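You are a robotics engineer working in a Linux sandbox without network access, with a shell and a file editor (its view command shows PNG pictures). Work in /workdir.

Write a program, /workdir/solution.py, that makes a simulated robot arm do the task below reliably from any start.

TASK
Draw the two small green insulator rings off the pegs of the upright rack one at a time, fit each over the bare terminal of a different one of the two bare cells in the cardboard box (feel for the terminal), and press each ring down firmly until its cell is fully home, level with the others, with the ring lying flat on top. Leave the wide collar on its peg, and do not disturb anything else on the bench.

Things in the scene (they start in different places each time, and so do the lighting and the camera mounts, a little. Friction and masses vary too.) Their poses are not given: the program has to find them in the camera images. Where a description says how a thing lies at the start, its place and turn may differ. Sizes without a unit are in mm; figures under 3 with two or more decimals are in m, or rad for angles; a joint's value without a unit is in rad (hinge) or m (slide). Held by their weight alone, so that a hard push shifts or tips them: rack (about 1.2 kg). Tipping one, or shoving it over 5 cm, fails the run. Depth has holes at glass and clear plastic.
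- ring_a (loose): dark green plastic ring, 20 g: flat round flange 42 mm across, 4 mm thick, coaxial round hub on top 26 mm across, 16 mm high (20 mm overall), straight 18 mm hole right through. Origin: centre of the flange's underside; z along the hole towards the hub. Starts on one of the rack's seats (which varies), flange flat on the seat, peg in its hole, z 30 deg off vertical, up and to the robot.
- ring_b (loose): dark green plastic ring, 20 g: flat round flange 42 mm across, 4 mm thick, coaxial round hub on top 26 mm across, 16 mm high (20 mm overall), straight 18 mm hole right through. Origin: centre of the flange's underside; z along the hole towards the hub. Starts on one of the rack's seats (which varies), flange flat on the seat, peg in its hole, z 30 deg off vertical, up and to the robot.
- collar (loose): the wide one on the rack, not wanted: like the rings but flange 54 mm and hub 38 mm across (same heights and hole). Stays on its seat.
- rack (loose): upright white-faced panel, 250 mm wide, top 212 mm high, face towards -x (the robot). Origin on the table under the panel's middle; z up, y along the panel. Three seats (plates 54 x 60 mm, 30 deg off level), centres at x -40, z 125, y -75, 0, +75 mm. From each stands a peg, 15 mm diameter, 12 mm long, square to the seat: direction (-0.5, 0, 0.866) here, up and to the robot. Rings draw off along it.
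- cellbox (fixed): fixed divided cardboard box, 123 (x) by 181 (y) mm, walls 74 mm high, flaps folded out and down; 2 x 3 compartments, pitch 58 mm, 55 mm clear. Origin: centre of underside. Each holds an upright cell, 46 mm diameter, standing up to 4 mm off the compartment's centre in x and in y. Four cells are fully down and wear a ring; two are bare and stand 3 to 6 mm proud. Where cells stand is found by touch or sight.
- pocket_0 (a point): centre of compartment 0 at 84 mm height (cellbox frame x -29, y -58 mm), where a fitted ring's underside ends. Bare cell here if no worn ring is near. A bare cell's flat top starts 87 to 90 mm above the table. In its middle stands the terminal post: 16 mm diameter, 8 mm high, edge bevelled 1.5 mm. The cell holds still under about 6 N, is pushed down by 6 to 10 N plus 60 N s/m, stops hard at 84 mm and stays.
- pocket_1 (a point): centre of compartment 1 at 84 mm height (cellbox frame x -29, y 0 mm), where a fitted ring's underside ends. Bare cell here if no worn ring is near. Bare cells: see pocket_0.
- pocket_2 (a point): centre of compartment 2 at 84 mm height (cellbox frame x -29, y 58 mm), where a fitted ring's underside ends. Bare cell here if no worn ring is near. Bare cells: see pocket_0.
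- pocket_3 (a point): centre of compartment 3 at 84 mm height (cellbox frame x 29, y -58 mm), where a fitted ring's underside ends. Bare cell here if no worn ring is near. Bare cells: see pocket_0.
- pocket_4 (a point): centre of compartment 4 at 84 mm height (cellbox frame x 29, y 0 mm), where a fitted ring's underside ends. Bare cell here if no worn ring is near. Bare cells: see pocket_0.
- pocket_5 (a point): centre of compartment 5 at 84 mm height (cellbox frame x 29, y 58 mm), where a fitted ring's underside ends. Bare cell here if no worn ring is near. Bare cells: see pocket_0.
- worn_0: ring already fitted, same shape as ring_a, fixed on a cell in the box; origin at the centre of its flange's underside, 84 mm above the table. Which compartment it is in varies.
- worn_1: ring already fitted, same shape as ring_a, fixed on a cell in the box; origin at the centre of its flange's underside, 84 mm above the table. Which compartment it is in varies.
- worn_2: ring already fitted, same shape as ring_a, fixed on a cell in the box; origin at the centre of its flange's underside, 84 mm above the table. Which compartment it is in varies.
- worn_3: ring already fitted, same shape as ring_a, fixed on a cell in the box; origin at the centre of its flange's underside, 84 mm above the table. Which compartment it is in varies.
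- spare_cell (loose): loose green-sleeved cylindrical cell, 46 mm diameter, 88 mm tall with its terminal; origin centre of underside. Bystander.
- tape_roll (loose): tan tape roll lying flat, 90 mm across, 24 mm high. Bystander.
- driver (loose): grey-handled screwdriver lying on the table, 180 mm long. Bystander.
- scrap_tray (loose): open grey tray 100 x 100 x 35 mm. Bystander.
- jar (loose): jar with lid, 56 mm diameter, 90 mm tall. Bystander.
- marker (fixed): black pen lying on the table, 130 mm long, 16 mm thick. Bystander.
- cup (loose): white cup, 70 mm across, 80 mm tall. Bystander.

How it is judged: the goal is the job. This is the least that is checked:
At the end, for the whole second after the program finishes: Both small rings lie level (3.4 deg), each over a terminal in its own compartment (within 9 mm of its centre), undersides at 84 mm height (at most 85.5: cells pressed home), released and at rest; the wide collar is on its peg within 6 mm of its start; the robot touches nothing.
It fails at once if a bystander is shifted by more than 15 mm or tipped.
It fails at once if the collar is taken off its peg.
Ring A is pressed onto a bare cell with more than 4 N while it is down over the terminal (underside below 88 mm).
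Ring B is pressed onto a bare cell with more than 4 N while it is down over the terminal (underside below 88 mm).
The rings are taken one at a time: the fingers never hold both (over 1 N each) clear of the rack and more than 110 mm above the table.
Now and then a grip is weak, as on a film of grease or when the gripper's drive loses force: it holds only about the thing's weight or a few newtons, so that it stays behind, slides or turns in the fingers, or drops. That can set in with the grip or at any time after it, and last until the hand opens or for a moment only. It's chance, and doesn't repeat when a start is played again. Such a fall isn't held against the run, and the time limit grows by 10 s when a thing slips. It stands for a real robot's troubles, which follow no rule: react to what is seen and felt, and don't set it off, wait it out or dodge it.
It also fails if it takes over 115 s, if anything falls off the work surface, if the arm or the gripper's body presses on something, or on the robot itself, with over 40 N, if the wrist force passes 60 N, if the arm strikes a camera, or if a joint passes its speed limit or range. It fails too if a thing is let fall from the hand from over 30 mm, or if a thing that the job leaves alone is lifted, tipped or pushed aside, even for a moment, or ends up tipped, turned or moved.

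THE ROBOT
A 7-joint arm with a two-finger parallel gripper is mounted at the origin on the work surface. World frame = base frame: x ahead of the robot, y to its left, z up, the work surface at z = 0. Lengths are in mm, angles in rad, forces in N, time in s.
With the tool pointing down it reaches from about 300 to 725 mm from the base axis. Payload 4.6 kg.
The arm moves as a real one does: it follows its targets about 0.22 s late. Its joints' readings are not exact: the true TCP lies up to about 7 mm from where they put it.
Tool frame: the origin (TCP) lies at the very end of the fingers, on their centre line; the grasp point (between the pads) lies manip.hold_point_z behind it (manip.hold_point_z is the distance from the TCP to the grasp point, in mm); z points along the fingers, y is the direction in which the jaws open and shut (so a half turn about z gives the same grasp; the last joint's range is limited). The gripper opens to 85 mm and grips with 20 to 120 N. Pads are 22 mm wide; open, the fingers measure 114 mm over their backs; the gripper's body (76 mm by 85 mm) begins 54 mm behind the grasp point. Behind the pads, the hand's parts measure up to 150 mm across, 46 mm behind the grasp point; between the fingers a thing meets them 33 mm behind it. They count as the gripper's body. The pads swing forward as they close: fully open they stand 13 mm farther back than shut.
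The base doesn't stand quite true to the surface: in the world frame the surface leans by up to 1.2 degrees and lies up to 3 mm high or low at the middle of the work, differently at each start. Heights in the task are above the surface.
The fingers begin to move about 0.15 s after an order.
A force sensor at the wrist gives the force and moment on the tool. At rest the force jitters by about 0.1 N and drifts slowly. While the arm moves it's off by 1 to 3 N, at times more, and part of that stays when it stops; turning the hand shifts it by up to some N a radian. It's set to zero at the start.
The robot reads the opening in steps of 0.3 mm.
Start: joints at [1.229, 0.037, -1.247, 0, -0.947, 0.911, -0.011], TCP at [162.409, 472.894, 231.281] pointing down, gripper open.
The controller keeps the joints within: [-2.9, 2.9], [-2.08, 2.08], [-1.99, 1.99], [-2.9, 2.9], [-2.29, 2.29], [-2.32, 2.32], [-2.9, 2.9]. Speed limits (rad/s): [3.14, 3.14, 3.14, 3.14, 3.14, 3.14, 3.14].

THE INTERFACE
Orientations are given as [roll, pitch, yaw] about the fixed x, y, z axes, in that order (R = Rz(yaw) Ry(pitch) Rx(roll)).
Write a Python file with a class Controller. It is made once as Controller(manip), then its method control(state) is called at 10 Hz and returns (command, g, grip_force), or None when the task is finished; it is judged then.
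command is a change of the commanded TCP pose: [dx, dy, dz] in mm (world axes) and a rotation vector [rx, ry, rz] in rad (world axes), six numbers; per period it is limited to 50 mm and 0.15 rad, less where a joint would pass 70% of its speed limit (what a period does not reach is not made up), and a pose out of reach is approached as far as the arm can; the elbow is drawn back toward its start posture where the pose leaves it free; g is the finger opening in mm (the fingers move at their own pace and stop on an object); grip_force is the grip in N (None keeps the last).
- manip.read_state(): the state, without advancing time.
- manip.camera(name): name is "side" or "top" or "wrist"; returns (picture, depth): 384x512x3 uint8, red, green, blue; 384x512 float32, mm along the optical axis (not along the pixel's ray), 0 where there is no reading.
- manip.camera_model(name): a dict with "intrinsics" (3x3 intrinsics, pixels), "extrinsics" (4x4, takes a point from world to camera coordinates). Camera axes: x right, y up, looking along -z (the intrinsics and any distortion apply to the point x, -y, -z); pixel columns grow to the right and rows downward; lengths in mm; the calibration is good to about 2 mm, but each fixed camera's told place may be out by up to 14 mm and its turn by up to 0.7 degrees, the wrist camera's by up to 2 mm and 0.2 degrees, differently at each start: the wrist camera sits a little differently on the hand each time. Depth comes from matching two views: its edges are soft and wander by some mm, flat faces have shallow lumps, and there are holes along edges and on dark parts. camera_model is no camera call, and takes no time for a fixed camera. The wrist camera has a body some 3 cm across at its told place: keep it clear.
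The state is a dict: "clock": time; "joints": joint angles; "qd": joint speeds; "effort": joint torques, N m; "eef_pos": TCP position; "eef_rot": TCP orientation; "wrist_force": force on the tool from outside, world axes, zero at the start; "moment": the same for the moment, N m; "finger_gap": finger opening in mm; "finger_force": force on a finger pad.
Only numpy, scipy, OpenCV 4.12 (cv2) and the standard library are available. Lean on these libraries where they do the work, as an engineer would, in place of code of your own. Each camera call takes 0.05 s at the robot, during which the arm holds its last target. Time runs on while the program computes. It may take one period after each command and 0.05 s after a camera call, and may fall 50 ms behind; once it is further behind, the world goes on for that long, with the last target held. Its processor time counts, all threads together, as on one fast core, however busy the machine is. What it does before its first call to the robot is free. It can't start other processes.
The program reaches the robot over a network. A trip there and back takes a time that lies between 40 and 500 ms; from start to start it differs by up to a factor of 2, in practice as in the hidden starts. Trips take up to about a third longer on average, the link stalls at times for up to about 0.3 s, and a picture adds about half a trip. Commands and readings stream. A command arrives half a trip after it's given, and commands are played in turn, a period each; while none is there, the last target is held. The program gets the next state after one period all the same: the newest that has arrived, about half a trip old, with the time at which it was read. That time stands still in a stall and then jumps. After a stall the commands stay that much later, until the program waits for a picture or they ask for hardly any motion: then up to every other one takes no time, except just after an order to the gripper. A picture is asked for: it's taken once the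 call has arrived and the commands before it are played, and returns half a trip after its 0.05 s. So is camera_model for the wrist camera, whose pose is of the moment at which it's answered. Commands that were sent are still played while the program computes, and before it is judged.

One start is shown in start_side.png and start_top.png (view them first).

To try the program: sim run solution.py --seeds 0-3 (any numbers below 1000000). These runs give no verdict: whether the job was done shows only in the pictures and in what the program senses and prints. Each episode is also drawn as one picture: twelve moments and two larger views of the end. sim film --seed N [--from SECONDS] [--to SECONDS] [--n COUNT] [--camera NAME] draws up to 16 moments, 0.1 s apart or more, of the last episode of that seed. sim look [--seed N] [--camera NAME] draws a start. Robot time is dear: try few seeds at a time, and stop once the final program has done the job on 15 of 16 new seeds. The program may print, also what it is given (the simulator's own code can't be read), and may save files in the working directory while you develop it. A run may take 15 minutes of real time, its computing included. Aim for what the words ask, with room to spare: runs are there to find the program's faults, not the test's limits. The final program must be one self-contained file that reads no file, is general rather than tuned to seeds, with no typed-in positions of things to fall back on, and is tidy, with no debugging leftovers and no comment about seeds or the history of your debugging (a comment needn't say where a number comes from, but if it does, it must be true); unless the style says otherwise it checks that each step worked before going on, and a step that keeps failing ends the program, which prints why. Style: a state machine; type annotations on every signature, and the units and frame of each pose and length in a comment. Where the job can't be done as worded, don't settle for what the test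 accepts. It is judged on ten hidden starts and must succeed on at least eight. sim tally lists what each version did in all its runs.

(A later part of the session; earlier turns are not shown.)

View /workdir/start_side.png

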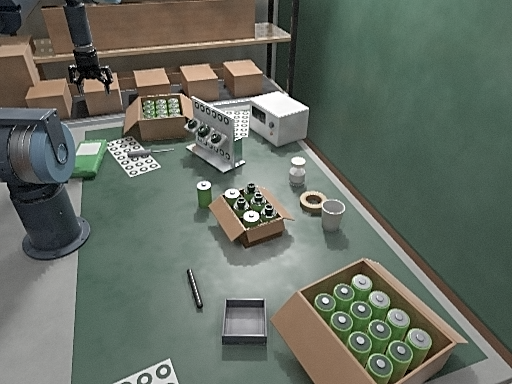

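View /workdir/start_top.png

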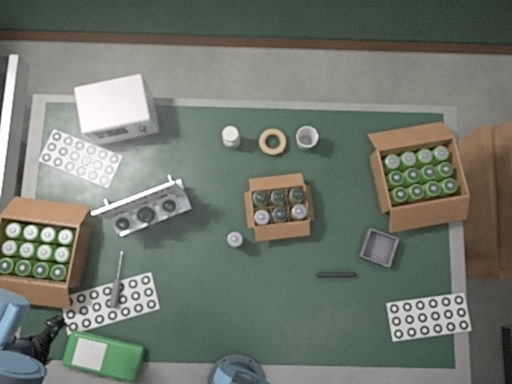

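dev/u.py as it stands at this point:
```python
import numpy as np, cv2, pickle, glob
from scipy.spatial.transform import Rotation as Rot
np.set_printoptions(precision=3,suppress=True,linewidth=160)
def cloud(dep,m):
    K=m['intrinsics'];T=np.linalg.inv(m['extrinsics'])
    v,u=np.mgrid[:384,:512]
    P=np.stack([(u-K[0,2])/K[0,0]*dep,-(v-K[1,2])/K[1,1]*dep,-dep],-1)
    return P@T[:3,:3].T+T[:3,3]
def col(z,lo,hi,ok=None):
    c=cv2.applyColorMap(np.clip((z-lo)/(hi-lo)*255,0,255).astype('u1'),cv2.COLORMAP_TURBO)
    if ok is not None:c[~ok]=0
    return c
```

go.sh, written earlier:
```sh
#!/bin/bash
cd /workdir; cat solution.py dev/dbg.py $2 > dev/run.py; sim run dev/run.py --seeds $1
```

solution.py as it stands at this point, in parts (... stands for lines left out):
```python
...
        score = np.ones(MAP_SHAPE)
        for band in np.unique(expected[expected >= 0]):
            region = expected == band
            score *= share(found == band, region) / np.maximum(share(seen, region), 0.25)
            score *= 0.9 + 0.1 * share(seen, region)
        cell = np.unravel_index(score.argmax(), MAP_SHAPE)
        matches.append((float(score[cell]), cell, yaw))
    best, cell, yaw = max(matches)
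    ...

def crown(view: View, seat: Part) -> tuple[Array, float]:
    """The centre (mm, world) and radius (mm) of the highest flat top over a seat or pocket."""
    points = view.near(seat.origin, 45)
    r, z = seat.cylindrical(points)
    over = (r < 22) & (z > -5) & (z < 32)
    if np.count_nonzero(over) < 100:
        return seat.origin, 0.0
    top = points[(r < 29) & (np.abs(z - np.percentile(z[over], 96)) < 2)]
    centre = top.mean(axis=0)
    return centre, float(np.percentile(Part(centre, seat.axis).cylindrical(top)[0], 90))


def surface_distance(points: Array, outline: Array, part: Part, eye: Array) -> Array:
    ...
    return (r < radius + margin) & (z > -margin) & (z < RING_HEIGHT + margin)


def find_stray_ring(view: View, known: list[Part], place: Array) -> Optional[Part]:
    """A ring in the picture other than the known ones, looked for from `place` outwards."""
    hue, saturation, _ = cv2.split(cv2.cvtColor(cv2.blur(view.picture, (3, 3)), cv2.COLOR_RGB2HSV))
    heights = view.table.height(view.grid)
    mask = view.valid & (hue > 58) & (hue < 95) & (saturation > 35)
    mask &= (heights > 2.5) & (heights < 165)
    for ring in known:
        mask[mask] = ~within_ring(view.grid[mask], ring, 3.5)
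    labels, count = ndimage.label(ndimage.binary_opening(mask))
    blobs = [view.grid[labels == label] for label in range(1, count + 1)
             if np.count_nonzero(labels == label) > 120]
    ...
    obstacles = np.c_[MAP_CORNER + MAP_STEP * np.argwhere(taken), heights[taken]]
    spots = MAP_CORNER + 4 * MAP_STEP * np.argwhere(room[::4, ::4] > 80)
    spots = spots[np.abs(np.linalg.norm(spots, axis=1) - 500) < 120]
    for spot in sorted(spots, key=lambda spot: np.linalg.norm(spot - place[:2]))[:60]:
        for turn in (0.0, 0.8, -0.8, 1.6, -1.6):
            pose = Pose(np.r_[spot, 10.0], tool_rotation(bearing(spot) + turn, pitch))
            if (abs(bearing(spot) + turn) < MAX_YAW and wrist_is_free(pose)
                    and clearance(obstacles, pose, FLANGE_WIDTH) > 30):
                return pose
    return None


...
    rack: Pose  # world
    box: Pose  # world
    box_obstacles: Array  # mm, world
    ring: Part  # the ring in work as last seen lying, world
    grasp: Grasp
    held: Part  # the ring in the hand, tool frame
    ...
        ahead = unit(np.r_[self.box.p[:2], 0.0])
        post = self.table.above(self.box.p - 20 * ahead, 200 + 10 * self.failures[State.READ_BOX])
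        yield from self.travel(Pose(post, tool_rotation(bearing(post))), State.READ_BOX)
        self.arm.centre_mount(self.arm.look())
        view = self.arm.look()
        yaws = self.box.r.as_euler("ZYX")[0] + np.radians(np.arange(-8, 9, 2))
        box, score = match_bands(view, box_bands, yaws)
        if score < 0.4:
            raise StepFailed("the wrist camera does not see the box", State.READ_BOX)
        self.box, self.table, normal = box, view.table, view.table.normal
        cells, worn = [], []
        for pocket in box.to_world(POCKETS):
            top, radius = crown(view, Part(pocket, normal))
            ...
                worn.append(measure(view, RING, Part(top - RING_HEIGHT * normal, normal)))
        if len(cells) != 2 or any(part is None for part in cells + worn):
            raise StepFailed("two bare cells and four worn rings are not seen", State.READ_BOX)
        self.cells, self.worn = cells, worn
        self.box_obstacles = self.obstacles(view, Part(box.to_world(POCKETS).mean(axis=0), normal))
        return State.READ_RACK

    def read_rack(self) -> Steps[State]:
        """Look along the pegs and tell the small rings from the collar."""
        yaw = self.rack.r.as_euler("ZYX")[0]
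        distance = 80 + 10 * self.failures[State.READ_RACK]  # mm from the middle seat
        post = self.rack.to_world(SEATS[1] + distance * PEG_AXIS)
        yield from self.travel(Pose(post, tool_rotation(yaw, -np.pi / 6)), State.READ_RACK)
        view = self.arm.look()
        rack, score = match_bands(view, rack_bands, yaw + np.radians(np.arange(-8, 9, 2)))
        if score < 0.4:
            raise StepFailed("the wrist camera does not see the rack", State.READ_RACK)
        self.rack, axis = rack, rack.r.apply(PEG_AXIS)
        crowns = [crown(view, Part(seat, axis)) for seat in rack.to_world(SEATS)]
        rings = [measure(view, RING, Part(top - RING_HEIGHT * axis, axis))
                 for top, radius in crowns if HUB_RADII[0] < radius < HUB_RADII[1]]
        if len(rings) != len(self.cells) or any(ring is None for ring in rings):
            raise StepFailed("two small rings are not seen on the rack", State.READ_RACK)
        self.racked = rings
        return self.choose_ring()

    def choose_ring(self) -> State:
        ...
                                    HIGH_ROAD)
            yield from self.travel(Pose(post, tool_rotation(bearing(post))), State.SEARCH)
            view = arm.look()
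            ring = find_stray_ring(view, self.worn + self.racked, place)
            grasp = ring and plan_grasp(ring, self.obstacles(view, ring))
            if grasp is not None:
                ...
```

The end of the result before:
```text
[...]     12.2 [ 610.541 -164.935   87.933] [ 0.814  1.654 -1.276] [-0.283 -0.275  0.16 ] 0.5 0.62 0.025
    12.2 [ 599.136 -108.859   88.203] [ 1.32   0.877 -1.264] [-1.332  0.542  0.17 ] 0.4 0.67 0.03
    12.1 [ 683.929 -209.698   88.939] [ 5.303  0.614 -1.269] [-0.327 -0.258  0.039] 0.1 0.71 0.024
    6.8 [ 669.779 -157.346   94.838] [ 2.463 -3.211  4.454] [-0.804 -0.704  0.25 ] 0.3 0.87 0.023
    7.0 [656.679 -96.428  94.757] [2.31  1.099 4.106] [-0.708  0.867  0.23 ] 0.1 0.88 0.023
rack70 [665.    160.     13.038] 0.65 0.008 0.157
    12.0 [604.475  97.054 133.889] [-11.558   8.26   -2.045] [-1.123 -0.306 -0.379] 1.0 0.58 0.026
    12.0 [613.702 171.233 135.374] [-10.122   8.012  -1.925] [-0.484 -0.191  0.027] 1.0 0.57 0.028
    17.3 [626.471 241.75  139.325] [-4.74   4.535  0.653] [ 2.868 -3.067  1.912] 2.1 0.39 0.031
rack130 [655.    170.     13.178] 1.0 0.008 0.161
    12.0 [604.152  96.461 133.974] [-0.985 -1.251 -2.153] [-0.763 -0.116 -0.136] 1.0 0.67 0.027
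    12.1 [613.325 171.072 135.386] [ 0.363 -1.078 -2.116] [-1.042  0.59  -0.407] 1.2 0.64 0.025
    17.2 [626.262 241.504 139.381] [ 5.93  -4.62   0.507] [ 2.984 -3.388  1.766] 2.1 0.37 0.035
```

```bash
cd /workdir; python3 - <<'E'
s=open('solution.py').read()
def rep(a,b):
    global s
    assert s.count(a)==1,(s.count(a),a); s=s.replace(a,b)
rep('''            score *= share(found == band, region) / np.maximum(share(seen, region), 0.25)
            score *= 0.9 + 0.1 * share(seen, region)
''','''            visible = share(seen, region)
            score *= share(found == band, region) / np.maximum(visible, 0.25) * (9 + visible) / 10
''')
rep('''    points = view.near(seat.origin, 45)
    r, z = seat.cylindrical(points)
    over = (r < 22) & (z > -5) & (z < 32)
    if np.count_nonzero(over) < 100:
        return seat.origin, 0.0
    top = points[(r < 29) & (np.abs(z - np.percentile(z[over], 96)) < 2)]
    centre = top.mean(axis=0)
    return centre, float(np.percentile(Part(centre, seat.axis).cylindrical(top)[0], 90))
''','''    points = view.near(seat.origin, 50)
    r, z = seat.cylindrical(points)
    over = (r < 22) & (z > -5) & (z < 32)
    if np.count_nonzero(over) < 100:
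        return seat.origin, 0.0
    level = np.abs(z - np.percentile(z[over], 96)) < 2
    top = points[level & over]
    top = points[level & (Part(top.mean(axis=0), seat.axis).cylindrical(points)[0] < 26)]
    centre = top.mean(axis=0)
    return centre, float(np.percentile(Part(centre, seat.axis).cylindrical(top)[0], 90))
''')
rep('''        self.arm.centre_mount(self.arm.look())
        view = self.arm.look()
''','''        view = self.arm.look()
        self.arm.centre_mount(view)
''')
rep('''        box, score = match_bands(view, box_bands, yaws)
        if score < 0.4:
            raise StepFailed("the wrist camera does not see the box", State.READ_BOX)
        self.box, self.table, normal = box, view.table, view.table.normal
''','''        box, normal = match_bands(view, box_bands, yaws)[0], view.table.normal
''')
rep("        self.cells, self.worn = cells, worn\n","        self.box, self.table, self.cells, self.worn = box, view.table, cells, worn\n")
rep("distance = 80 + 10","distance = 115 + 10")
rep('''        rack, score = match_bands(view, rack_bands, yaw + np.radians(np.arange(-8, 9, 2)))
        if score < 0.4:
            raise StepFailed("the wrist camera does not see the rack", State.READ_RACK)
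        self.rack, axis = rack, rack.r.apply(PEG_AXIS)
''','''        rack = match_bands(view, rack_bands, yaw + np.radians(np.arange(-8, 9, 2)))[0]
        axis = rack.r.apply(PEG_AXIS)
''')
rep('''        if len(rings) != len(self.cells) or any(ring is None for ring in rings):
            raise StepFailed("two small rings are not seen on the rack", State.READ_RACK)
        self.racked = rings
''','''        collars = [Part(top - RING_HEIGHT * axis, axis)
                   for top, radius in crowns if radius >= HUB_RADII[1]]
        if len(rings) != 2 or len(collars) != 1 or any(ring is None for ring in rings):
            raise StepFailed("two small rings and the collar are not seen", State.READ_RACK)
        self.rack, self.racked, self.collar = rack, rings, collars[0]
''')
rep("    ring: Part  # the ring in work","    collar: Part  # world\n    ring: Part  # the ring in work")
rep('''def find_stray_ring(view: View, known: list[Part], place: Array) -> Optional[Part]:
    """A ring in the picture other than the known ones, looked for from `place` outwards."""''',
'''def find_stray_ring(view: View, known: list[Part], collar: Part, place: Array) -> Optional[Part]:
    """A ring other than the known ones, looked for from `place` (mm, world) outwards."""''')
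rep('''    for ring in known:
        mask[mask] = ~within_ring(view.grid[mask], ring, 3.5)
''','''    for part, margin in [(collar, 10.0), *((ring, 3.5) for ring in known)]:
        mask[mask] = ~within_ring(view.grid[mask], part, margin)
''')
rep("self.worn + self.racked, place)","self.worn + self.racked, self.collar, place)")
rep('''    for spot in sorted(spots, key=lambda spot: np.linalg.norm(spot - place[:2]))[:60]:
        for turn in (0.0, 0.8, -0.8, 1.6, -1.6):
            pose = Pose(np.r_[spot, 10.0], tool_rotation(bearing(spot) + turn, pitch))
            if (abs(bearing(spot) + turn) < MAX_YAW and wrist_is_free(pose)
                    and clearance(obstacles, pose, FLANGE_WIDTH) > 30):
                return pose
''','''    options = [(np.linalg.norm(spot - place[:2]) + 100 * abs(turn), spot, bearing(spot) + turn)
               for spot in spots for turn in (0.0, 0.8, -0.8, 1.6, -1.6)]
    for _, spot, yaw in sorted(options, key=lambda option: option[0]):
        pose = Pose(np.r_[spot, 10.0], tool_rotation(yaw, pitch))
        if (abs(yaw) < MAX_YAW and wrist_is_free(pose)
                and clearance(obstacles, pose, FLANGE_WIDTH) > 30):
            return pose
''')
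open('solution.py','w').write(s)
E
dev/go.sh 2-3
```

```text
seed 2: ran (60.2 s, 2.55 s of it while the program computed)
  peaks (forces smoothed over 0.04 s; joint_speed as a share of its limit): {'wrist_N': 20.57, 'joint_speed': 0.28}
  printed:
        0.0 survey 
        4.5 read_box [530.   -55.     1.78] proud [3.6, 4.9] mount [  85.08   -2.47 -141.94]
        7.2 read_rack [685.   220.     8.69]
        9.1 approach ring [636.65 211.64 131.35] [-0.52 -0.05  0.85] w 26.0 ang [-17.25 -29.66  11.96] q [ 0.49 -0.12 -1.63 -0.24 -0.77  0.39  0.5 ]
       13.4 take_hold held [-0.62  0.55  6.12] [ 0.08 -0.03] gap 24.8 ff 39 F [-3.32 -0.99  3.25]
       16.2 draw_off held [-1.13  0.28  5.83] [ 0.44 -0.67] gap 24.8 ff 39
       19.2 align held [-1.07  0.21  5.82] [ 0.45 -0.57] gap 24.8 ff 39
       23.9 feel  F [-0.26  0.03  0.14]
       28.5 press  F [-4.9   1.02 19.38] over home -0.1
       30.5 release 
    32.1 s: ring home, -0.2 mm from the others' level, leaning 0.5 deg
       32.1 inspect 
       35.4 approach ring [631.36 287.48 132.47] [-0.52 -0.06  0.85] w 26.0 ang [ -5.17 -31.28   6.15] q [ 0.64 -0.01 -1.54 -0.31 -0.74  0.45  0.66]
       39.7 take_hold held [-0.74  0.51  6.11] [ 0.09 -0.03] gap 25.4 ff 21 F [-0.07  0.1  -0.02]
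       42.5 draw_off held [-0.84  0.31  5.63] [ 0.39 -0.54] gap 25.4 ff 21
       45.3 align held [-0.84  0.25  5.51] [ 0.75 -0.71] gap 25.4 ff 21
       50.0 feel  F [-0.08  0.18  0.29]
       55.0 press  F [-1.89 -0.11 18.93] over home 0.1
       57.0 release 
    58.6 s: ring home, +0.1 mm from the others' level, leaning 1.1 deg
       58.6 inspect 
    Both rings are fitted and their cells are home.
    /workdir/data/r_13873_530_-55.pk
seed 3: ran (80.08 s, 3.07 s of it while the program computed)
  peaks (forces smoothed over 0.04 s; joint_speed as a share of its limit): {'wrist_N': 23.31, 'joint_speed': 0.43}
  printed:
        0.0 survey 
        5.2 read_box [ 530.   -200.     -0.04] proud [4.1, 3.7] mount [  85.08   -2.4  -141.93]
        8.6 read_rack [545.   275.     5.34]
       10.9 approach ring [520.44 194.08 127.17] [-0.51 -0.16  0.84] w 26.0 ang [ 16.97 -32.48  -0.  ] q [ 0.42 -0.55 -1.94 -0.07 -1.    0.24  0.15]
       15.7 take_hold held [-0.49  0.13  5.94] [0.07 0.  ] gap 25.9 ff 2 F [ 0.04 -0.   -0.07]
    17.0 s, DRAW_OFF: the ring slipped out of the fingers
       22.1 search ring [520.44 194.07 125.39] [-0.49 -0.14  0.86] w 26.0 ang [ 15.6  -30.86   0.  ] q [ 0.35  0.19 -1.07 -0.   -0.92  0.95 -0.01]
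       24.9 approach ring [520.69 194.26 127.15] [-0.52 -0.16  0.84] w 26.0 ang [ 17.14 -32.71   0.  ] q [ 0.43 -0.55 -1.94 -0.08 -1.04  0.18  0.16]
       29.1 take_hold held [-0.54  0.14  5.96] [0.07 0.  ] gap 24.6 ff 39 F [-2.95 -1.64  5.95]
       32.1 draw_off held [-0.77 -0.06  5.87] [0.91 0.12] gap 24.6 ff 39
       36.8 align held [-0.62 -0.01  5.91] [ 0.57 -0.19] gap 24.6 ff 39
       42.1 feel  F [-0.02  0.08 -0.03]
       46.6 press  F [-4.48  2.44 22.23] over home 0.2
       48.6 release 
    50.5 s: ring home, +0.3 mm from the others' level, leaning 0.2 deg
       50.5 inspect 
       54.4 approach ring [476.28 340.21 127.2 ] [-0.51 -0.17  0.84] w 26.0 ang [ 17.96 -32.61   0.  ] q [ 0.87 -0.39 -1.85 -0.3  -0.9   0.35  0.63]
       58.6 take_hold held [-0.52  0.23  5.97] [ 0.07 -0.01] gap 24.6 ff 39 F [-3.48 -0.52  4.67]
       61.5 draw_off held [-0.77 -0.02  5.75] [ 0.25 -0.35] gap 24.6 ff 39
       65.2 align held [-0.78  0.03  5.76] [ 0.51 -0.31] gap 24.6 ff 39
       70.1 feel  F [ 0.13  0.2  -0.26]
       74.6 press  F [-5.28  2.11 21.64] over home 0.2
       76.6 release 
    78.5 s: ring home, +0.2 mm from the others' level, leaning 0.5 deg
       78.5 inspect 
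    Both rings are fitted and their cells are home.
    /workdir/data/r_13891_530_-200.pk
seed 2 drawn, picture: /workdir/pics/film_16_2.png
seed 3 drawn, picture: /workdir/pics/film_16_3.png
2 run
```

View /workdir/pics/film_16_3.png

```bash
cd /workdir/dev; cat > tr.py <<'E'
import sys
from u import *
V,L=pickle.load(open(sys.argv[1],'rb'));a,b=map(float,sys.argv[2:4])
for c,st,t,F,g in L:
    if a<=st['clock']<=b: print(f"{st['clock']:.2f} {c:9s} z {st['eef_pos'][2]:.2f} tgt-p {t-st['eef_pos']} F {F} g {g:.0f} gap {st['finger_gap']:.1f} ff {st['finger_force']:.1f} qd {abs(st['qd']).max():.3f}")
E
python3 tr.py ../data/r_13873* 9 31
```

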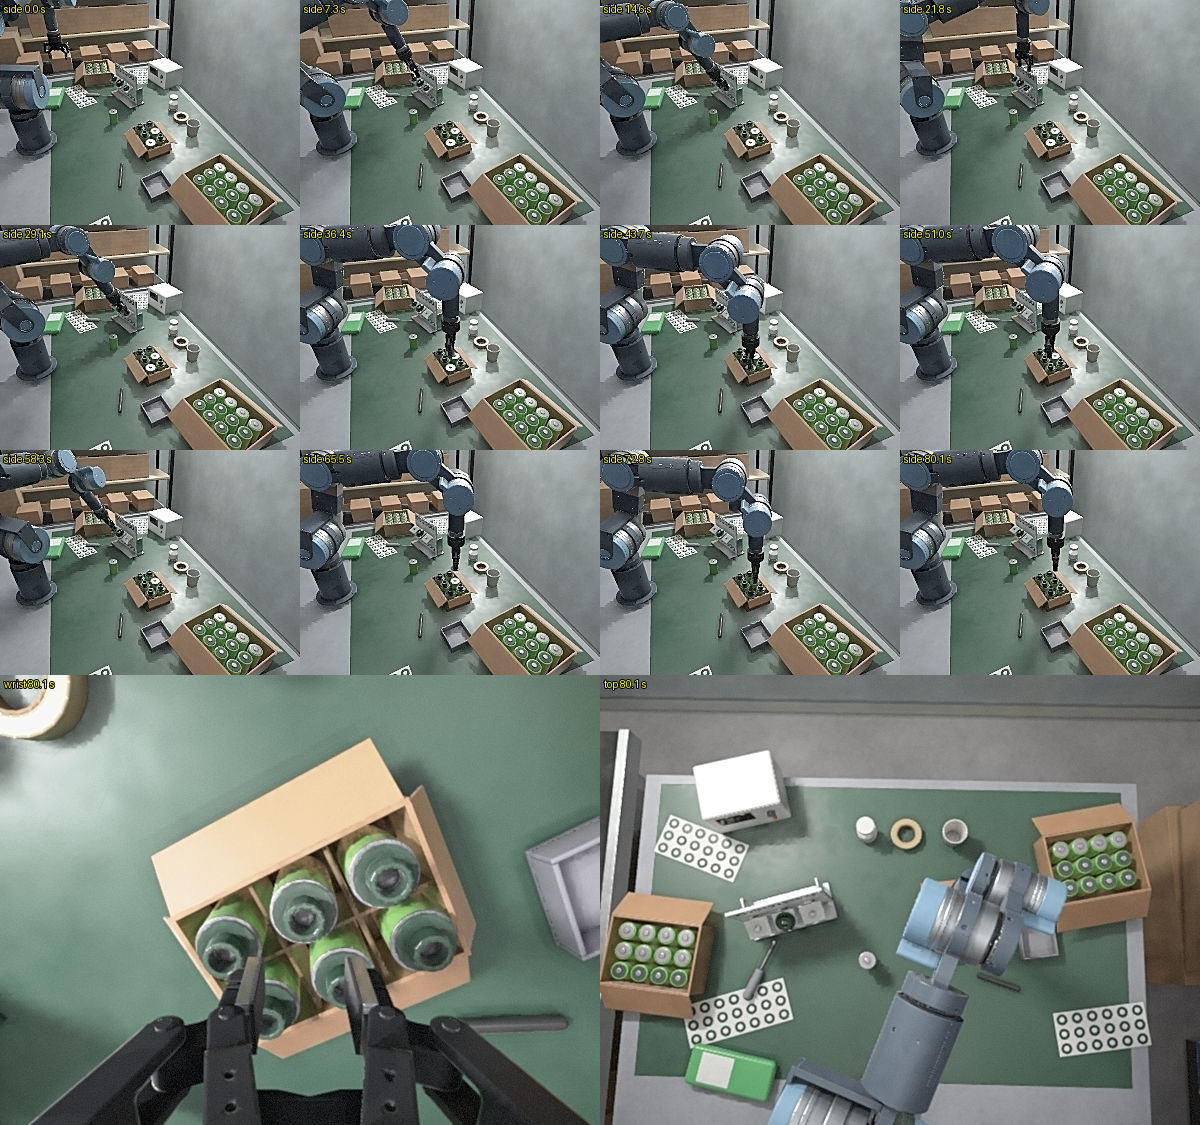

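```text
9.34 take_hold z 188.82 tgt-p [ 0.766 -0.469 -2.65 ] F [-1.28  -0.69  -0.019] g 40 gap 40.0 ff 0.0 qd 0.001
9.44 take_hold z 188.83 tgt-p [ 1.739 -0.678 -4.991] F [-1.218 -0.801  0.023] g 40 gap 40.0 ff 0.0 qd 0.001
9.54 take_hold z 188.79 tgt-p [ 3.435 -0.875 -8.577] F [-1.233 -0.902 -0.249] g 40 gap 40.0 ff 0.0 qd 0.022
9.64 take_hold z 188.46 tgt-p [  6.365  -0.711 -13.901] F [-0.923 -0.997  0.332] g 40 gap 40.0 ff 0.0 qd 0.097
9.74 take_hold z 187.31 tgt-p [  9.333  -0.537 -18.689] F [-0.888 -0.838 -0.105] g 40 gap 40.0 ff 0.0 qd 0.206
9.84 take_hold z 185.41 tgt-p [ 11.688  -0.497 -21.938] F [-1.348 -0.856  0.004] g 40 gap 40.0 ff 0.0 qd 0.324
9.94 take_hold z 182.86 tgt-p [ 13.128  -0.147 -23.763] F [-1.607 -1.36  -0.094] g 40 gap 40.0 ff 0.0 qd 0.420
10.04 take_hold z 178.95 tgt-p [ 13.095   0.135 -22.939] F [-1.657 -0.197  0.618] g 40 gap 40.0 ff 0.0 qd 0.455
10.14 take_hold z 174.19 tgt-p [ 11.154   0.214 -19.22 ] F [-1.531 -0.613 -0.297] g 40 gap 40.0 ff 0.0 qd 0.404
10.24 take_hold z 169.38 tgt-p [  8.215   0.183 -14.411] F [-1.864 -1.288  0.147] g 40 gap 40.0 ff 0.0 qd 0.300
10.34 take_hold z 164.53 tgt-p [ 5.416  0.128 -9.557] F [-1.592 -0.724  0.025] g 40 gap 40.0 ff 0.0 qd 0.177
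10.44 take_hold z 160.39 tgt-p [ 3.028  0.03  -5.424] F [-1.454 -0.66  -0.277] g 40 gap 40.0 ff 0.0 qd 0.083
10.54 take_hold z 157.63 tgt-p [ 1.403 -0.066 -2.661] F [-1.55  -0.527 -0.559] g 40 gap 40.0 ff 0.0 qd 0.040
10.64 take_hold z 156.27 tgt-p [ 0.54  -0.127 -1.305] F [-1.445 -0.551 -0.337] g 40 gap 40.0 ff 0.0 qd 0.019
10.74 take_hold z 155.73 tgt-p [ 0.151 -0.165 -0.759] F [-1.622 -0.34  -0.328] g 40 gap 40.0 ff 0.0 qd 0.009
10.84 take_hold z 155.49 tgt-p [-0.013 -0.178 -0.526] F [-1.595 -0.708 -0.285] g 40 gap 40.0 ff 0.0 qd 0.005
10.94 take_hold z 155.40 tgt-p [-0.086 -0.206 -0.429] F [-1.631 -0.607 -0.199] g 40 gap 40.0 ff 0.0 qd 0.004
11.04 take_hold z 155.36 tgt-p [ 0.17  -0.186 -0.898] F [0.071 0.149 0.118] g 40 gap 40.0 ff 0.0 qd 0.005
11.14 take_hold z 155.35 tgt-p [ 0.741 -0.16  -1.91 ] F [ 0.178 -0.125 -0.184] g 40 gap 40.0 ff 0.0 qd 0.002
11.24 take_hold z 155.33 tgt-p [ 1.635 -0.087 -3.426] F [ 0.012 -0.136  0.098] g 40 gap 40.0 ff 0.0 qd 0.003
11.34 take_hold z 155.32 tgt-p [ 2.838  0.03  -5.456] F [-0.066 -0.027 -0.215] g 40 gap 40.0 ff 0.0 qd 0.004
11.44 take_hold z 155.17 tgt-p [ 4.269  0.158 -7.854] F [ 0.001 -0.31  -0.027] g 40 gap 40.0 ff 0.0 qd 0.009
11.54 take_hold z 154.51 tgt-p [ 5.588  0.346 -9.738] F [ 0.072 -0.195  0.172] g 40 gap 40.0 ff 0.0 qd 0.020
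11.64 take_hold z 153.29 tgt-p [  6.762   0.594 -11.069] F [-0.108  0.286 -0.111] g 40 gap 40.0 ff 0.0 qd 0.034
11.74 take_hold z 151.63 tgt-p [  7.286   0.678 -11.627] F [-0.096  0.151  0.266] g 40 gap 40.0 ff 0.0 qd 0.047
11.84 take_hold z 149.56 tgt-p [  7.073   0.611 -11.251] F [ 0.134 -0.233  0.039] g 40 gap 40.0 ff 0.0 qd 0.056
11.94 take_hold z 147.09 tgt-p [ 6.446  0.523 -9.97 ] F [ 0.204 -0.217  0.295] g 40 gap 40.0 ff 0.0 qd 0.063
12.04 take_hold z 144.40 tgt-p [ 5.49   0.426 -7.964] F [-0.053 -0.163 -0.134] g 40 gap 40.0 ff 0.0 qd 0.063
12.14 take_hold z 141.85 tgt-p [ 4.259  0.298 -5.582] F [ 0.032  0.119 -0.458] g 40 gap 40.0 ff 0.0 qd 0.057
12.24 take_hold z 139.98 tgt-p [ 2.876  0.063 -3.712] F [ 0.359 -0.24  -0.3  ] g 40 gap 40.0 ff 0.0 qd 0.049
12.34 take_hold z 138.58 tgt-p [ 1.727 -0.139 -2.311] F [ 0.1   -0.08  -0.076] g 40 gap 40.0 ff 0.0 qd 0.037
12.44 take_hold z 137.55 tgt-p [ 0.917 -0.247 -1.28 ] F [ 0.237 -0.132 -0.146] g 40 gap 40.0 ff 0.0 qd 0.024
12.54 take_hold z 136.98 tgt-p [ 0.383 -0.224 -0.71 ] F [-0.047 -0.065 -0.035] g 40 gap 40.0 ff 0.0 qd 0.013
12.64 take_hold z 136.71 tgt-p [ 0.121 -0.204 -0.444] F [-0.24  -0.282  0.173] g 0 gap 40.0 ff 0.0 qd 0.005
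12.74 take_hold z 136.61 tgt-p [-0.    -0.215 -0.346] F [-0.035  0.043 -0.025] g 0 gap 40.0 ff 0.0 qd 0.003
12.84 take_hold z 136.60 tgt-p [-0.079 -0.222 -0.337] F [ 0.286  0.027 -0.076] g 0 gap 40.0 ff 0.0 qd 0.003
12.94 take_hold z 136.65 tgt-p [-0.156 -0.248 -0.386] F [-0.107 -0.166  0.125] g 0 gap 40.0 ff 0.0 qd 0.001
13.04 take_hold z 136.69 tgt-p [-0.217 -0.262 -0.426] F [ 0.055 -0.051 -0.074] g 0 gap 32.8 ff 0.0 qd 0.002
13.14 take_hold z 136.92 tgt-p [-0.406 -0.326 -0.657] F [-3.318 -0.535  4.192] g 0 gap 25.1 ff 38.9 qd 0.001
13.24 take_hold z 136.94 tgt-p [-0.411 -0.336 -0.671] F [-3.777 -0.603  4.102] g 0 gap 25.1 ff 38.9 qd 0.001
13.34 take_hold z 136.93 tgt-p [-0.41  -0.334 -0.666] F [-3.53  -0.753  4.335] g 0 gap 25.1 ff 38.9 qd 0.002
13.44 draw_off  z 136.95 tgt-p [-0.751 -0.382 -0.174] F [-3.318 -0.989  3.254] g 0 gap 24.8 ff 38.9 qd 0.004
13.54 draw_off  z 136.95 tgt-p [-1.367 -0.448  0.844] F [-3.005 -0.799  2.729] g 0 gap 24.8 ff 39.0 qd 0.003
13.64 draw_off  z 136.96 tgt-p [-2.315 -0.538  2.369] F [-2.379 -0.693  2.159] g 0 gap 24.8 ff 39.0 qd 0.002
13.74 draw_off  z 136.93 tgt-p [-3.562 -0.679  4.439] F [-3.052 -1.175  4.627] g 0 gap 24.8 ff 39.2 qd 0.003
13.84 draw_off  z 136.95 tgt-p [-5.063 -0.809  6.968] F [0.524 0.246 0.571] g 0 gap 24.8 ff 39.2 qd 0.007
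13.94 draw_off  z 137.38 tgt-p [-6.177 -0.792  8.743] F [ 0.752  0.103 -0.229] g 0 gap 24.8 ff 39.3 qd 0.022
14.04 draw_off  z 138.44 tgt-p [-6.641 -0.475  9.385] F [ 0.983  0.696 -0.202] g 0 gap 24.8 ff 39.3 qd 0.036
14.14 draw_off  z 140.08 tgt-p [-6.405 -0.381  8.936] F [1.541 1.192 0.229] g 0 gap 24.8 ff 39.3 qd 0.049
14.24 draw_off  z 142.13 tgt-p [-5.498 -0.352  7.566] F [ 1.41   0.846 -0.062] g 0 gap 24.8 ff 39.2 qd 0.058
14.34 draw_off  z 144.31 tgt-p [-4.163 -0.261  5.561] F [ 1.631  0.705 -0.422] g 0 gap 24.8 ff 39.3 qd 0.057
14.44 draw_off  z 146.04 tgt-p [-3.897 -0.168  5.865] F [ 0.182 -0.158 -0.046] g 0 gap 24.8 ff 39.3 qd 0.046
14.54 draw_off  z 147.61 tgt-p [-5.378 -0.361  8.377] F [-0.431 -0.083 -0.481] g 0 gap 24.8 ff 39.3 qd 0.037
14.64 draw_off  z 148.82 tgt-p [-8.446 -0.822 13.289] F [-0.025  0.441 -0.143] g 0 gap 24.8 ff 39.3 qd 0.024
14.74 draw_off  z 149.59 tgt-p [-12.558  -1.379  19.999] F [ 0.143  0.116 -0.127] g 0 gap 24.8 ff 39.3 qd 0.022
14.84 draw_off  z 150.74 tgt-p [-16.395  -1.788  26.329] F [ 0.082 -0.068 -0.699] g 0 gap 24.8 ff 39.3 qd 0.046
14.94 draw_off  z 153.21 tgt-p [-18.183  -1.993  29.298] F [-0.129 -0.404 -0.651] g 0 gap 24.8 ff 39.3 qd 0.084
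15.04 draw_off  z 157.47 tgt-p [-17.709  -1.966  28.44 ] F [-0.085 -0.37  -0.342] g 0 gap 24.8 ff 39.3 qd 0.127
15.14 draw_off  z 163.36 tgt-p [-15.018  -1.713  23.907] F [ 0.35   0.188 -0.075] g 0 gap 24.8 ff 39.3 qd 0.160
15.24 draw_off  z 169.96 tgt-p [-10.847  -1.28   17.308] F [-0.525  0.222 -0.259] g 0 gap 24.8 ff 39.3 qd 0.165
15.34 draw_off  z 175.94 tgt-p [-6.781 -0.827 11.335] F [-0.091  0.242  0.274] g 0 gap 24.8 ff 39.3 qd 0.136
15.44 draw_off  z 180.66 tgt-p [-3.556 -0.474  6.615] F [0.134 0.093 0.05 ] g 0 gap 24.8 ff 39.3 qd 0.099
15.54 draw_off  z 184.14 tgt-p [-1.646 -0.347  3.131] F [-0.292 -0.004 -0.385] g 0 gap 24.8 ff 39.3 qd 0.057
15.64 draw_off  z 185.99 tgt-p [-0.694 -0.308  1.285] F [-0.033 -0.028 -0.022] g 0 gap 24.8 ff 39.3 qd 0.025
15.74 draw_off  z 186.74 tgt-p [-0.274 -0.262  0.531] F [ 0.104  0.114 -0.206] g 0 gap 24.8 ff 39.3 qd 0.010
15.84 align     z 187.09 tgt-p [-0.11  -0.247  7.184] F [ 0.03  -0.106 -0.309] g 0 gap 24.8 ff 39.3 qd 0.004
16.43 align     z 187.50 tgt-p [-0.304 -2.741 18.263] F [ 0.216  0.142 -0.162] g 0 gap 24.8 ff 39.3 qd 0.001
16.52 align     z 187.50 tgt-p [ -1.25  -12.186  29.697] F [ 0.017  0.072 -0.226] g 0 gap 24.8 ff 39.3 qd 0.002
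16.62 align     z 187.71 tgt-p [ -2.892 -28.557  40.859] F [-0.082  0.279 -0.716] g 0 gap 24.8 ff 39.3 qd 0.021
16.73 align     z 190.51 tgt-p [ -5.232 -51.624  49.359] F [-0.459 -0.395 -1.063] g 0 gap 24.8 ff 39.3 qd 0.094
16.82 align     z 197.59 tgt-p [ -8.36  -80.71   46.528] F [-0.592  0.292 -0.345] g 0 gap 24.8 ff 39.3 qd 0.184
16.93 align     z 207.17 tgt-p [ -11.554 -110.802   36.626] F [-0.283  0.398  0.256] g 0 gap 24.8 ff 39.3 qd 0.307
17.02 align     z 217.79 tgt-p [ -14.246 -135.273   25.697] F [ 0.879  0.791 -0.416] g 0 gap 24.8 ff 39.3 qd 0.490
17.12 align     z 228.98 tgt-p [ -16.49  -153.351   14.191] F [-0.521  1.593 -0.826] g 0 gap 24.8 ff 39.3 qd 0.664
17.23 align     z 237.22 tgt-p [ -17.97  -164.998    5.627] F [-0.075  1.508 -0.161] g 0 gap 24.8 ff 39.3 qd 0.796
17.32 align     z 241.43 tgt-p [ -18.658 -170.19     0.087] F [0.357 1.46  0.34 ] g 0 gap 24.8 ff 39.3 qd 0.858
17.43 align     z 243.09 tgt-p [ -18.269 -165.182   -9.839] F [-0.064  1.028 -0.487] g 0 gap 24.8 ff 39.3 qd 0.844
17.52 align     z 243.77 tgt-p [ -17.089 -151.623  -25.173] F [-0.494  0.726  0.048] g 0 gap 24.8 ff 39.3 qd 0.798
17.62 align     z 243.99 tgt-p [ -15.113 -130.414  -39.979] F [ 0.04  -0.614  1.45 ] g 0 gap 24.8 ff 39.3 qd 0.739
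17.73 align     z 243.15 tgt-p [ -11.729 -102.49   -53.663] F [-0.065 -0.976 -0.412] g 0 gap 24.8 ff 39.3 qd 0.671
17.82 align     z 239.51 tgt-p [ -8.623 -71.705 -63.468] F [0.979 0.036 0.879] g 0 gap 24.8 ff 39.3 qd 0.573
17.93 align     z 230.93 tgt-p [ -5.838 -45.967 -61.34 ] F [-0.568 -0.865  0.426] g 0 gap 24.8 ff 39.3 qd 0.473
18.02 align     z 218.83 tgt-p [ -3.39  -25.94  -49.244] F [-0.357 -1.649  0.991] g 0 gap 24.8 ff 39.3 qd 0.349
18.12 align     z 205.39 tgt-p [ -1.72  -12.696 -35.801] F [ 0.779 -0.41   0.347] g 0 gap 24.8 ff 39.3 qd 0.216
18.23 align     z 192.13 tgt-p [ -1.048  -5.64  -22.544] F [ 1.185 -0.694 -0.2  ] g 0 gap 24.8 ff 39.3 qd 0.147
18.32 align     z 180.94 tgt-p [ -0.472  -2.802 -11.353] F [ 0.812 -0.115 -0.003] g 0 gap 24.8 ff 39.3 qd 0.125
18.43 align     z 174.73 tgt-p [-0.168 -1.614 -5.141] F [0.081 0.042 0.103] g 0 gap 24.8 ff 39.3 qd 0.058
18.52 align     z 172.14 tgt-p [-0.203 -0.959 -2.549] F [ 0.231  0.436 -0.526] g 0 gap 24.8 ff 39.3 qd 0.028
18.62 align     z 171.01 tgt-p [-0.22  -0.614 -1.42 ] F [ 0.417 -0.146  0.153] g 0 gap 24.8 ff 39.3 qd 0.014
18.73 align     z 170.49 tgt-p [-0.273 -0.411 -0.898] F [0.434 0.145 0.212] g 0 gap 24.8 ff 39.3 qd 0.006
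18.82 feel      z 170.23 tgt-p [-0.39  -0.273 -2.639] F [ 0.13  -0.025  0.361] g 0 gap 24.8 ff 39.3 qd 0.003
19.41 feel      z 169.73 tgt-p [-0.186 -0.169 -6.138] F [0.165 0.066 0.007] g 0 gap 24.8 ff 39.3 qd 0.002
19.51 feel      z 169.71 tgt-p [ -0.265  -0.14  -12.122] F [0.255 0.21  0.152] g 0 gap 24.8 ff 39.3 qd 0.003
19.61 feel      z 169.70 tgt-p [ -0.381  -0.09  -20.107] F [0.191 0.058 0.033] g 0 gap 24.8 ff 39.3 qd 0.007
19.71 feel      z 169.23 tgt-p [ -0.68    0.049 -29.636] F [ 0.229 -0.245  0.462] g 0 gap 24.8 ff 39.3 qd 0.029
19.81 feel      z 166.86 tgt-p [ -0.438   0.131 -36.025] F [0.247 0.156 0.366] g 0 gap 24.8 ff 39.3 qd 0.063
19.91 feel      z 162.56 tgt-p [  0.113   0.17  -38.477] F [-0.287 -0.041 -0.118] g 0 gap 24.8 ff 39.3 qd 0.098
20.01 feel      z 156.50 tgt-p [  0.191   0.348 -37.185] F [-0.054 -0.689  0.373] g 0 gap 24.8 ff 39.3 qd 0.129
20.11 feel      z 148.65 tgt-p [  0.16    0.472 -32.089] F [0.329 0.079 0.13 ] g 0 gap 24.8 ff 39.3 qd 0.152
20.21 feel      z 140.04 tgt-p [  0.203   0.312 -24.235] F [ 0.385  0.522 -0.107] g 0 gap 24.8 ff 39.3 qd 0.147
20.31 feel      z 132.14 tgt-p [  0.181   0.123 -16.344] F [ 0.616 -0.279  0.352] g 0 gap 24.8 ff 39.3 qd 0.121
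20.41 feel      z 125.75 tgt-p [ 0.118 -0.013 -9.948] F [ 0.434 -0.079 -0.164] g 0 gap 24.8 ff 39.3 qd 0.092
20.51 feel      z 121.14 tgt-p [ 0.035 -0.105 -5.339] F [-0.156  0.187 -0.243] g 0 gap 24.8 ff 39.3 qd 0.061
20.61 feel      z 118.38 tgt-p [-0.023 -0.148 -2.583] F [0.406 0.315 0.098] g 0 gap 24.8 ff 39.3 qd 0.034
20.71 feel      z 117.09 tgt-p [-0.097 -0.156 -1.293] F [ 0.534  0.167 -0.004] g 0 gap 24.8 ff 39.3 qd 0.015
20.81 feel      z 116.55 tgt-p [-0.138 -0.166 -0.748] F [ 0.032 -0.026  0.12 ] g 0 gap 24.8 ff 39.3 qd 0.009
20.91 feel      z 116.32 tgt-p [-0.186 -0.149 -1.024] F [ 0.093 -0.116  0.241] g 0 gap 24.8 ff 39.3 qd 0.003
21.01 feel      z 116.23 tgt-p [-0.232 -0.136 -1.929] F [0.348 0.01  0.283] g 0 gap 24.8 ff 39.3 qd 0.002
21.11 feel      z 116.18 tgt-p [-0.268 -0.106 -3.378] F [0.21  0.105 0.145] g 0 gap 24.8 ff 39.3 qd 0.002
21.21 feel      z 116.13 tgt-p [-0.297 -0.08  -5.334] F [ 0.108 -0.015  0.376] g 0 gap 24.8 ff 39.3 qd 0.004
21.31 feel      z 115.96 tgt-p [-0.339 -0.039 -7.355] F [0.149 0.087 0.265] g 0 gap 24.8 ff 39.3 qd 0.007
21.41 feel      z 115.36 tgt-p [-0.263 -0.042 -8.457] F [ 0.271 -0.24   0.181] g 0 gap 24.8 ff 39.3 qd 0.014
21.51 feel      z 114.29 tgt-p [-0.105 -0.065 -8.586] F [0.387 0.034 0.15 ] g 0 gap 24.8 ff 39.3 qd 0.020
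21.61 feel      z 112.72 tgt-p [ 0.143 -0.138 -7.718] F [ 0.037 -0.039  0.025] g 0 gap 24.8 ff 39.3 qd 0.026
21.71 feel      z 110.78 tgt-p [ 0.436 -0.252 -5.978] F [ 0.177 -0.07   0.445] g 0 gap 24.8 ff 39.3 qd 0.030
21.81 feel      z 108.96 tgt-p [ 0.261 -0.233 -4.161] F [ 0.203 -0.164 -0.09 ] g 0 gap 24.8 ff 39.3 qd 0.027
21.91 feel      z 107.44 tgt-p [ 0.118 -0.212 -2.642] F [ 0.352 -0.298  0.238] g 0 gap 24.8 ff 39.3 qd 0.023
22.01 feel      z 106.31 tgt-p [ 0.05  -0.205 -1.508] F [ 0.499 -0.298  0.272] g 0 gap 24.8 ff 39.3 qd 0.015
22.11 feel      z 105.63 tgt-p [-0.013 -0.201 -0.833] F [ 0.197 -0.105  0.101] g 0 gap 24.8 ff 39.3 qd 0.010
22.21 feel      z 105.31 tgt-p [-0.057 -0.199 -0.513] F [ 0.405 -0.048  0.298] g 0 gap 24.8 ff 39.3 qd 0.003
22.31 feel      z 105.18 tgt-p [-0.087 -0.188 -0.376] F [0.417 0.037 0.287] g 0 gap 24.8 ff 39.3 qd 0.003
22.41 feel      z 105.14 tgt-p [-0.132 -0.163 -0.476] F [-0.117 -0.21  -0.035] g 0 gap 24.8 ff 39.3 qd 0.002
22.51 feel      z 105.11 tgt-p [-0.16  -0.157 -0.725] F [-0.164  0.032  0.122] g 0 gap 24.8 ff 39.3 qd 0.001
22.61 feel      z 105.09 tgt-p [-0.188 -0.15  -1.125] F [-0.22   0.056 -0.03 ] g 0 gap 24.8 ff 39.3 qd 0.001
22.71 feel      z 105.06 tgt-p [-0.198 -0.147 -1.657] F [-0.236  0.023  0.034] g 0 gap 24.8 ff 39.3 qd 0.002
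22.81 feel      z 105.02 tgt-p [-0.242 -0.13  -2.323] F [-0.042  0.043 -0.139] g 0 gap 24.8 ff 39.3 qd 0.002
22.91 feel      z 104.94 tgt-p [-0.306 -0.1   -2.937] F [-0.333 -0.071 -0.088] g 0 gap 24.8 ff 39.3 qd 0.003
23.01 feel      z 104.63 tgt-p [-0.252 -0.109 -3.326] F [-0.255  0.053 -0.12 ] g 0 gap 24.8 ff 39.3 qd 0.007
23.11 feel      z 104.18 tgt-p [-0.18  -0.114 -3.579] F [-0.246 -0.308  0.015] g 0 gap 24.8 ff 39.3 qd 0.008
23.21 feel      z 103.60 tgt-p [-0.084 -0.129 -3.636] F [-0.024  0.146 -0.069] g 0 gap 24.8 ff 39.3 qd 0.011
23.31 feel      z 102.92 tgt-p [ 0.04  -0.152 -3.459] F [-0.052  0.081  0.137] g 0 gap 24.8 ff 39.3 qd 0.010
23.41 feel      z 102.22 tgt-p [ 0.156 -0.203 -3.115] F [ 0.002  0.266 -0.05 ] g 0 gap 24.8 ff 39.3 qd 0.010
23.51 feel      z 101.51 tgt-p [ 0.256 -0.249 -2.623] F [-0.288  0.045  0.126] g 0 gap 24.8 ff 39.3 qd 0.011
23.61 feel      z 100.87 tgt-p [ 0.118 -0.227 -2.07 ] F [ 0.025  0.17  -0.002] g 0 gap 24.8 ff 39.3 qd 0.010
23.71 feel      z 100.29 tgt-p [ 0.032 -0.208 -1.489] F [-0.301  0.052 -0.146] g 0 gap 24.8 ff 39.3 qd 0.008
23.81 feel      z 99.82 tgt-p [-0.008 -0.2   -1.013] F [-0.462 -0.149  0.195] g 0 gap 24.8 ff 39.3 qd 0.009
23.91 press     z 99.47 tgt-p [-0.04  -0.199 -0.788] F [-0.264  0.025  0.138] g 0 gap 24.8 ff 39.3 qd 0.003
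24.01 press     z 99.25 tgt-p [-0.055 -0.189 -0.807] F [-0.193  0.082 -0.046] g 0 gap 24.8 ff 39.3 qd 0.003
24.11 press     z 99.16 tgt-p [-0.073 -0.184 -1.075] F [-0.05   0.303  0.23 ] g 0 gap 24.8 ff 39.3 qd 0.002
24.21 press     z 99.10 tgt-p [-0.076 -0.166 -1.498] F [-0.247  0.121  0.099] g 0 gap 24.8 ff 39.3 qd 0.001
24.31 press     z 99.05 tgt-p [-0.094 -0.166 -2.043] F [-0.183 -0.063 -0.173] g 0 gap 24.8 ff 39.3 qd 0.002
24.41 press     z 98.89 tgt-p [-0.072 -0.156 -2.49 ] F [-0.155 -0.042  0.162] g 0 gap 24.8 ff 39.3 qd 0.003
24.51 press     z 98.63 tgt-p [-0.033 -0.155 -2.825] F [-0.082 -0.082 -0.008] g 0 gap 24.8 ff 39.3 qd 0.005
24.61 press     z 98.28 tgt-p [-0.069 -0.148 -3.074] F [-0.12  -0.008 -0.07 ] g 0 gap 24.8 ff 39.3 qd 0.006
24.71 press     z 97.80 tgt-p [-0.053 -0.147 -3.192] F [-0.499 -0.191  0.08 ] g 0 gap 24.8 ff 39.3 qd 0.009
24.81 press     z 97.24 tgt-p [-0.041 -0.142 -3.236] F [-0.151  0.166 -0.08 ] g 0 gap 24.8 ff 39.3 qd 0.008
24.91 press     z 96.67 tgt-p [-0.054 -0.155 -3.27 ] F [-0.227  0.315  0.032] g 0 gap 24.8 ff 39.3 qd 0.010
25.01 press     z 96.08 tgt-p [-0.063 -0.182 -3.235] F [-0.082  0.221  0.295] g 0 gap 24.8 ff 39.3 qd 0.009
25.11 press     z 95.48 tgt-p [-0.057 -0.17  -3.067] F [-0.028  0.087 -0.335] g 0 gap 24.8 ff 39.3 qd 0.009
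25.21 press     z 94.89 tgt-p [-0.063 -0.179 -2.79 ] F [-0.167  0.021 -0.045] g 0 gap 24.8 ff 39.3 qd 0.010
25.31 press     z 94.29 tgt-p [-0.069 -0.172 -2.391] F [-0.27   0.23   1.162] g 0 gap 24.8 ff 39.5 qd 0.009
25.41 press     z 94.13 tgt-p [-0.309 -0.125 -2.3  ] F [-1.417  0.358  6.144] g 0 gap 24.8 ff 39.9 qd 0.010
25.51 press     z 93.68 tgt-p [-0.351 -0.106 -1.856] F [-1.459  0.443  6.48 ] g 0 gap 24.8 ff 39.9 qd 0.007
25.61 press     z 93.26 tgt-p [-0.356 -0.115 -1.567] F [-1.27   0.675  6.226] g 0 gap 24.8 ff 39.9 qd 0.007
25.71 press     z 92.93 tgt-p [-0.352 -0.109 -1.379] F [-1.201  0.734  6.33 ] g 0 gap 24.8 ff 39.9 qd 0.005
25.81 press     z 92.73 tgt-p [-0.359 -0.126 -1.32 ] F [-1.264  0.378  6.015] g 0 gap 24.8 ff 39.9 qd 0.003
25.91 press     z 92.63 tgt-p [-0.365 -0.119 -1.351] F [-1.19   0.319  5.957] g 0 gap 24.8 ff 39.9 qd 0.002
26.01 press     z 92.52 tgt-p [-0.349 -0.123 -1.389] F [-1.237  0.368  5.864] g 0 gap 24.8 ff 39.9 qd 0.002
26.11 press     z 92.41 tgt-p [-0.342 -0.126 -1.414] F [-1.303  0.176  6.05 ] g 0 gap 24.8 ff 39.9 qd 0.002
26.21 press     z 92.28 tgt-p [-0.353 -0.124 -1.423] F [-1.078  0.208  6.268] g 0 gap 24.8 ff 39.9 qd 0.003
26.31 press     z 92.14 tgt-p [-0.354 -0.122 -1.421] F [-1.291  0.079  6.156] g 0 gap 24.8 ff 39.9 qd 0.003
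26.41 press     z 92.00 tgt-p [-0.345 -0.128 -1.419] F [-1.252  0.216  6.21 ] g 0 gap 24.8 ff 39.9 qd 0.003
26.51 press     z 91.86 tgt-p [-0.349 -0.129 -1.421] F [-1.229  0.432  6.042] g 0 gap 24.8 ff 39.9 qd 0.001
26.61 press     z 91.73 tgt-p [-0.35  -0.126 -1.427] F [-1.024  0.408  6.08 ] g 0 gap 24.8 ff 39.9 qd 0.004
26.71 press     z 91.59 tgt-p [-0.349 -0.13  -1.427] F [-1.256  0.329  5.892] g 0 gap 24.8 ff 39.9 qd 0.003
26.81 press     z 91.45 tgt-p [-0.349 -0.125 -1.422] F [-1.57   0.102  6.296] g 0 gap 24.8 ff 39.9 qd 0.003
26.91 press     z 91.31 tgt-p [-0.344 -0.129 -1.422] F [-1.257  0.21   6.292] g 0 gap 24.8 ff 39.9 qd 0.004
27.01 press     z 91.17 tgt-p [-0.351 -0.13  -1.424] F [-1.296  0.397  5.974] g 0 gap 24.8 ff 39.9 qd 0.002
27.11 press     z 91.03 tgt-p [-0.341 -0.137 -1.419] F [-1.324  0.118  5.929] g 0 gap 24.8 ff 39.9 qd 0.002
27.21 press     z 90.89 tgt-p [-0.353 -0.133 -1.425] F [-1.212  0.158  6.043] g 0 gap 24.8 ff 39.9 qd 0.001
27.31 press     z 90.87 tgt-p [-0.359 -0.129 -1.518] F [-1.814  0.419  8.638] g 0 gap 24.8 ff 40.0 qd 0.001
27.41 press     z 90.85 tgt-p [-0.428 -0.108 -1.599] F [-2.27  0.36 10.11] g 0 gap 24.8 ff 40.2 qd 0.003
27.51 press     z 90.83 tgt-p [-0.45  -0.098 -1.656] F [-3.222  0.547 11.911] g 0 gap 24.8 ff 40.3 qd 0.001
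27.61 press     z 90.81 tgt-p [-0.46  -0.101 -1.698] F [-3.558  0.489 13.912] g 0 gap 24.8 ff 40.5 qd 0.001
27.71 press     z 90.81 tgt-p [-0.512 -0.092 -1.741] F [-3.686  0.552 15.165] g 0 gap 24.8 ff 40.6 qd 0.002
27.81 press     z 90.79 tgt-p [-0.536 -0.081 -1.756] F [-4.184  0.41  16.578] g 0 gap 24.8 ff 40.7 qd 0.002
27.91 press     z 90.78 tgt-p [-0.583 -0.076 -1.765] F [-4.694  0.754 17.975] g 0 gap 24.8 ff 40.9 qd 0.001
28.01 press     z 90.77 tgt-p [-0.601 -0.06  -1.773] F [-4.644  0.793 18.481] g 0 gap 24.8 ff 40.9 qd 0.002
28.11 press     z 90.76 tgt-p [-0.612 -0.055 -1.767] F [-4.898  0.718 19.339] g 0 gap 24.8 ff 41.0 qd 0.001
28.21 press     z 90.77 tgt-p [-0.642 -0.054 -1.782] F [-4.917  0.658 19.097] g 0 gap 24.8 ff 41.0 qd 0.001
28.31 press     z 90.75 tgt-p [-0.625 -0.06  -1.764] F [-4.947  0.716 19.829] g 0 gap 24.8 ff 41.0 qd 0.001
28.41 press     z 90.76 tgt-p [-0.68  -0.04  -1.775] F [-4.907  0.866 19.708] g 0 gap 24.8 ff 41.1 qd 0.001
28.51 release   z 90.76 tgt-p [-0.638 -0.032 -1.587] F [-4.904  1.023 19.38 ] g 0 gap 24.8 ff 41.0 qd 0.001
28.61 release   z 90.75 tgt-p [-0.512 -0.026 -1.197] F [-4.764  1.28  20.106] g 0 gap 24.8 ff 41.1 qd 0.001
28.71 release   z 90.76 tgt-p [-0.378 -0.013 -0.749] F [-4.872  0.946 20.171] g 0 gap 24.8 ff 41.1 qd 0.001
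28.81 release   z 90.75 tgt-p [-0.237 -0.014 -0.287] F [-4.627  1.15  20.113] g 0 gap 24.8 ff 41.1 qd 0.001
28.91 release   z 90.76 tgt-p [-0.101 -0.007  0.164] F [-4.85   1.251 20.2  ] g 0 gap 24.8 ff 41.1 qd 0.001
29.01 release   z 90.75 tgt-p [-0.016 -0.014  0.437] F [-4.851  0.641 20.051] g 0 gap 24.8 ff 41.1 qd 0.001
29.11 release   z 90.75 tgt-p [ 0.002 -0.016  0.506] F [-4.852  0.7   20.144] g 0 gap 24.8 ff 41.1 qd 0.002
29.21 release   z 90.76 tgt-p [-0.003 -0.014  0.502] F [-4.843  0.495 18.905] g 36 gap 24.8 ff 41.0 qd 0.002
29.31 release   z 90.80 tgt-p [-0.012 -0.024  0.463] F [-3.362  0.184 13.408] g 36 gap 24.8 ff 40.5 qd 0.002
29.41 release   z 90.84 tgt-p [-0.038 -0.028  0.419] F [-2.471 -0.262  9.347] g 36 gap 24.8 ff 40.2 qd 0.002
29.51 release   z 90.85 tgt-p [-0.043 -0.033  0.41 ] F [-2.089 -0.349  7.154] g 36 gap 24.8 ff 40.0 qd 0.002
29.61 release   z 90.83 tgt-p [-0.039 -0.079  0.429] F [-0.403 -0.006 -0.133] g 36 gap 32.0 ff 0.0 qd 0.002
29.71 release   z 90.85 tgt-p [-0.068 -0.105  1.608] F [-0.364 -0.027  0.162] g 36 gap 36.0 ff 0.0 qd 0.002
29.81 release   z 90.98 tgt-p [-0.16  -0.123  3.875] F [-0.205  0.017  0.091] g 36 gap 36.0 ff 0.0 qd 0.003
29.91 release   z 91.13 tgt-p [-0.263 -0.14   7.325] F [-0.164  0.034 -0.106] g 36 gap 36.0 ff 0.0 qd 0.002
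30.01 release   z 91.25 tgt-p [-0.367 -0.16  11.203] F [-0.214  0.158  0.072] g 36 gap 36.0 ff 0.0 qd 0.003
30.11 release   z 91.57 tgt-p [-0.388 -0.21  14.887] F [-0.26  -0.155 -0.219] g 36 gap 36.0 ff 0.0 qd 0.012
30.21 release   z 93.06 tgt-p [-0.336 -0.245 16.193] F [-0.441  0.389 -0.339] g 36 gap 36.0 ff 0.0 qd 0.033
30.31 release   z 95.67 tgt-p [-0.351 -0.263 15.19 ] F [-0.045 -0.286 -0.363] g 36 gap 36.0 ff 0.0 qd 0.046
30.41 release   z 99.03 tgt-p [-0.346 -0.273 12.222] F [-0.262  0.18  -0.21 ] g 36 gap 36.0 ff 0.0 qd 0.053
30.51 inspect   z 102.75 tgt-p [-0.522 -0.317 12.501] F [-0.346  0.063 -0.249] g 36 gap 36.0 ff 0.0 qd 0.055
30.61 inspect   z 106.16 tgt-p [-0.882 -0.388 17.082] F [-0.174  0.261 -0.149] g 36 gap 36.0 ff 0.0 qd 0.047
30.71 inspect   z 108.73 tgt-p [-1.36  -0.481 24.851] F [-0.529  0.007 -0.001] g 36 gap 36.0 ff 0.0 qd 0.032
30.81 inspect   z 110.38 tgt-p [-1.794 -0.589 33.542] F [-0.1   -0.082 -0.271] g 36 gap 36.0 ff 0.0 qd 0.027
30.91 inspect   z 112.70 tgt-p [-2.077 -0.725 41.554] F [-0.103 -0.31  -0.595] g 36 gap 36.0 ff 0.0 qd 0.055
```

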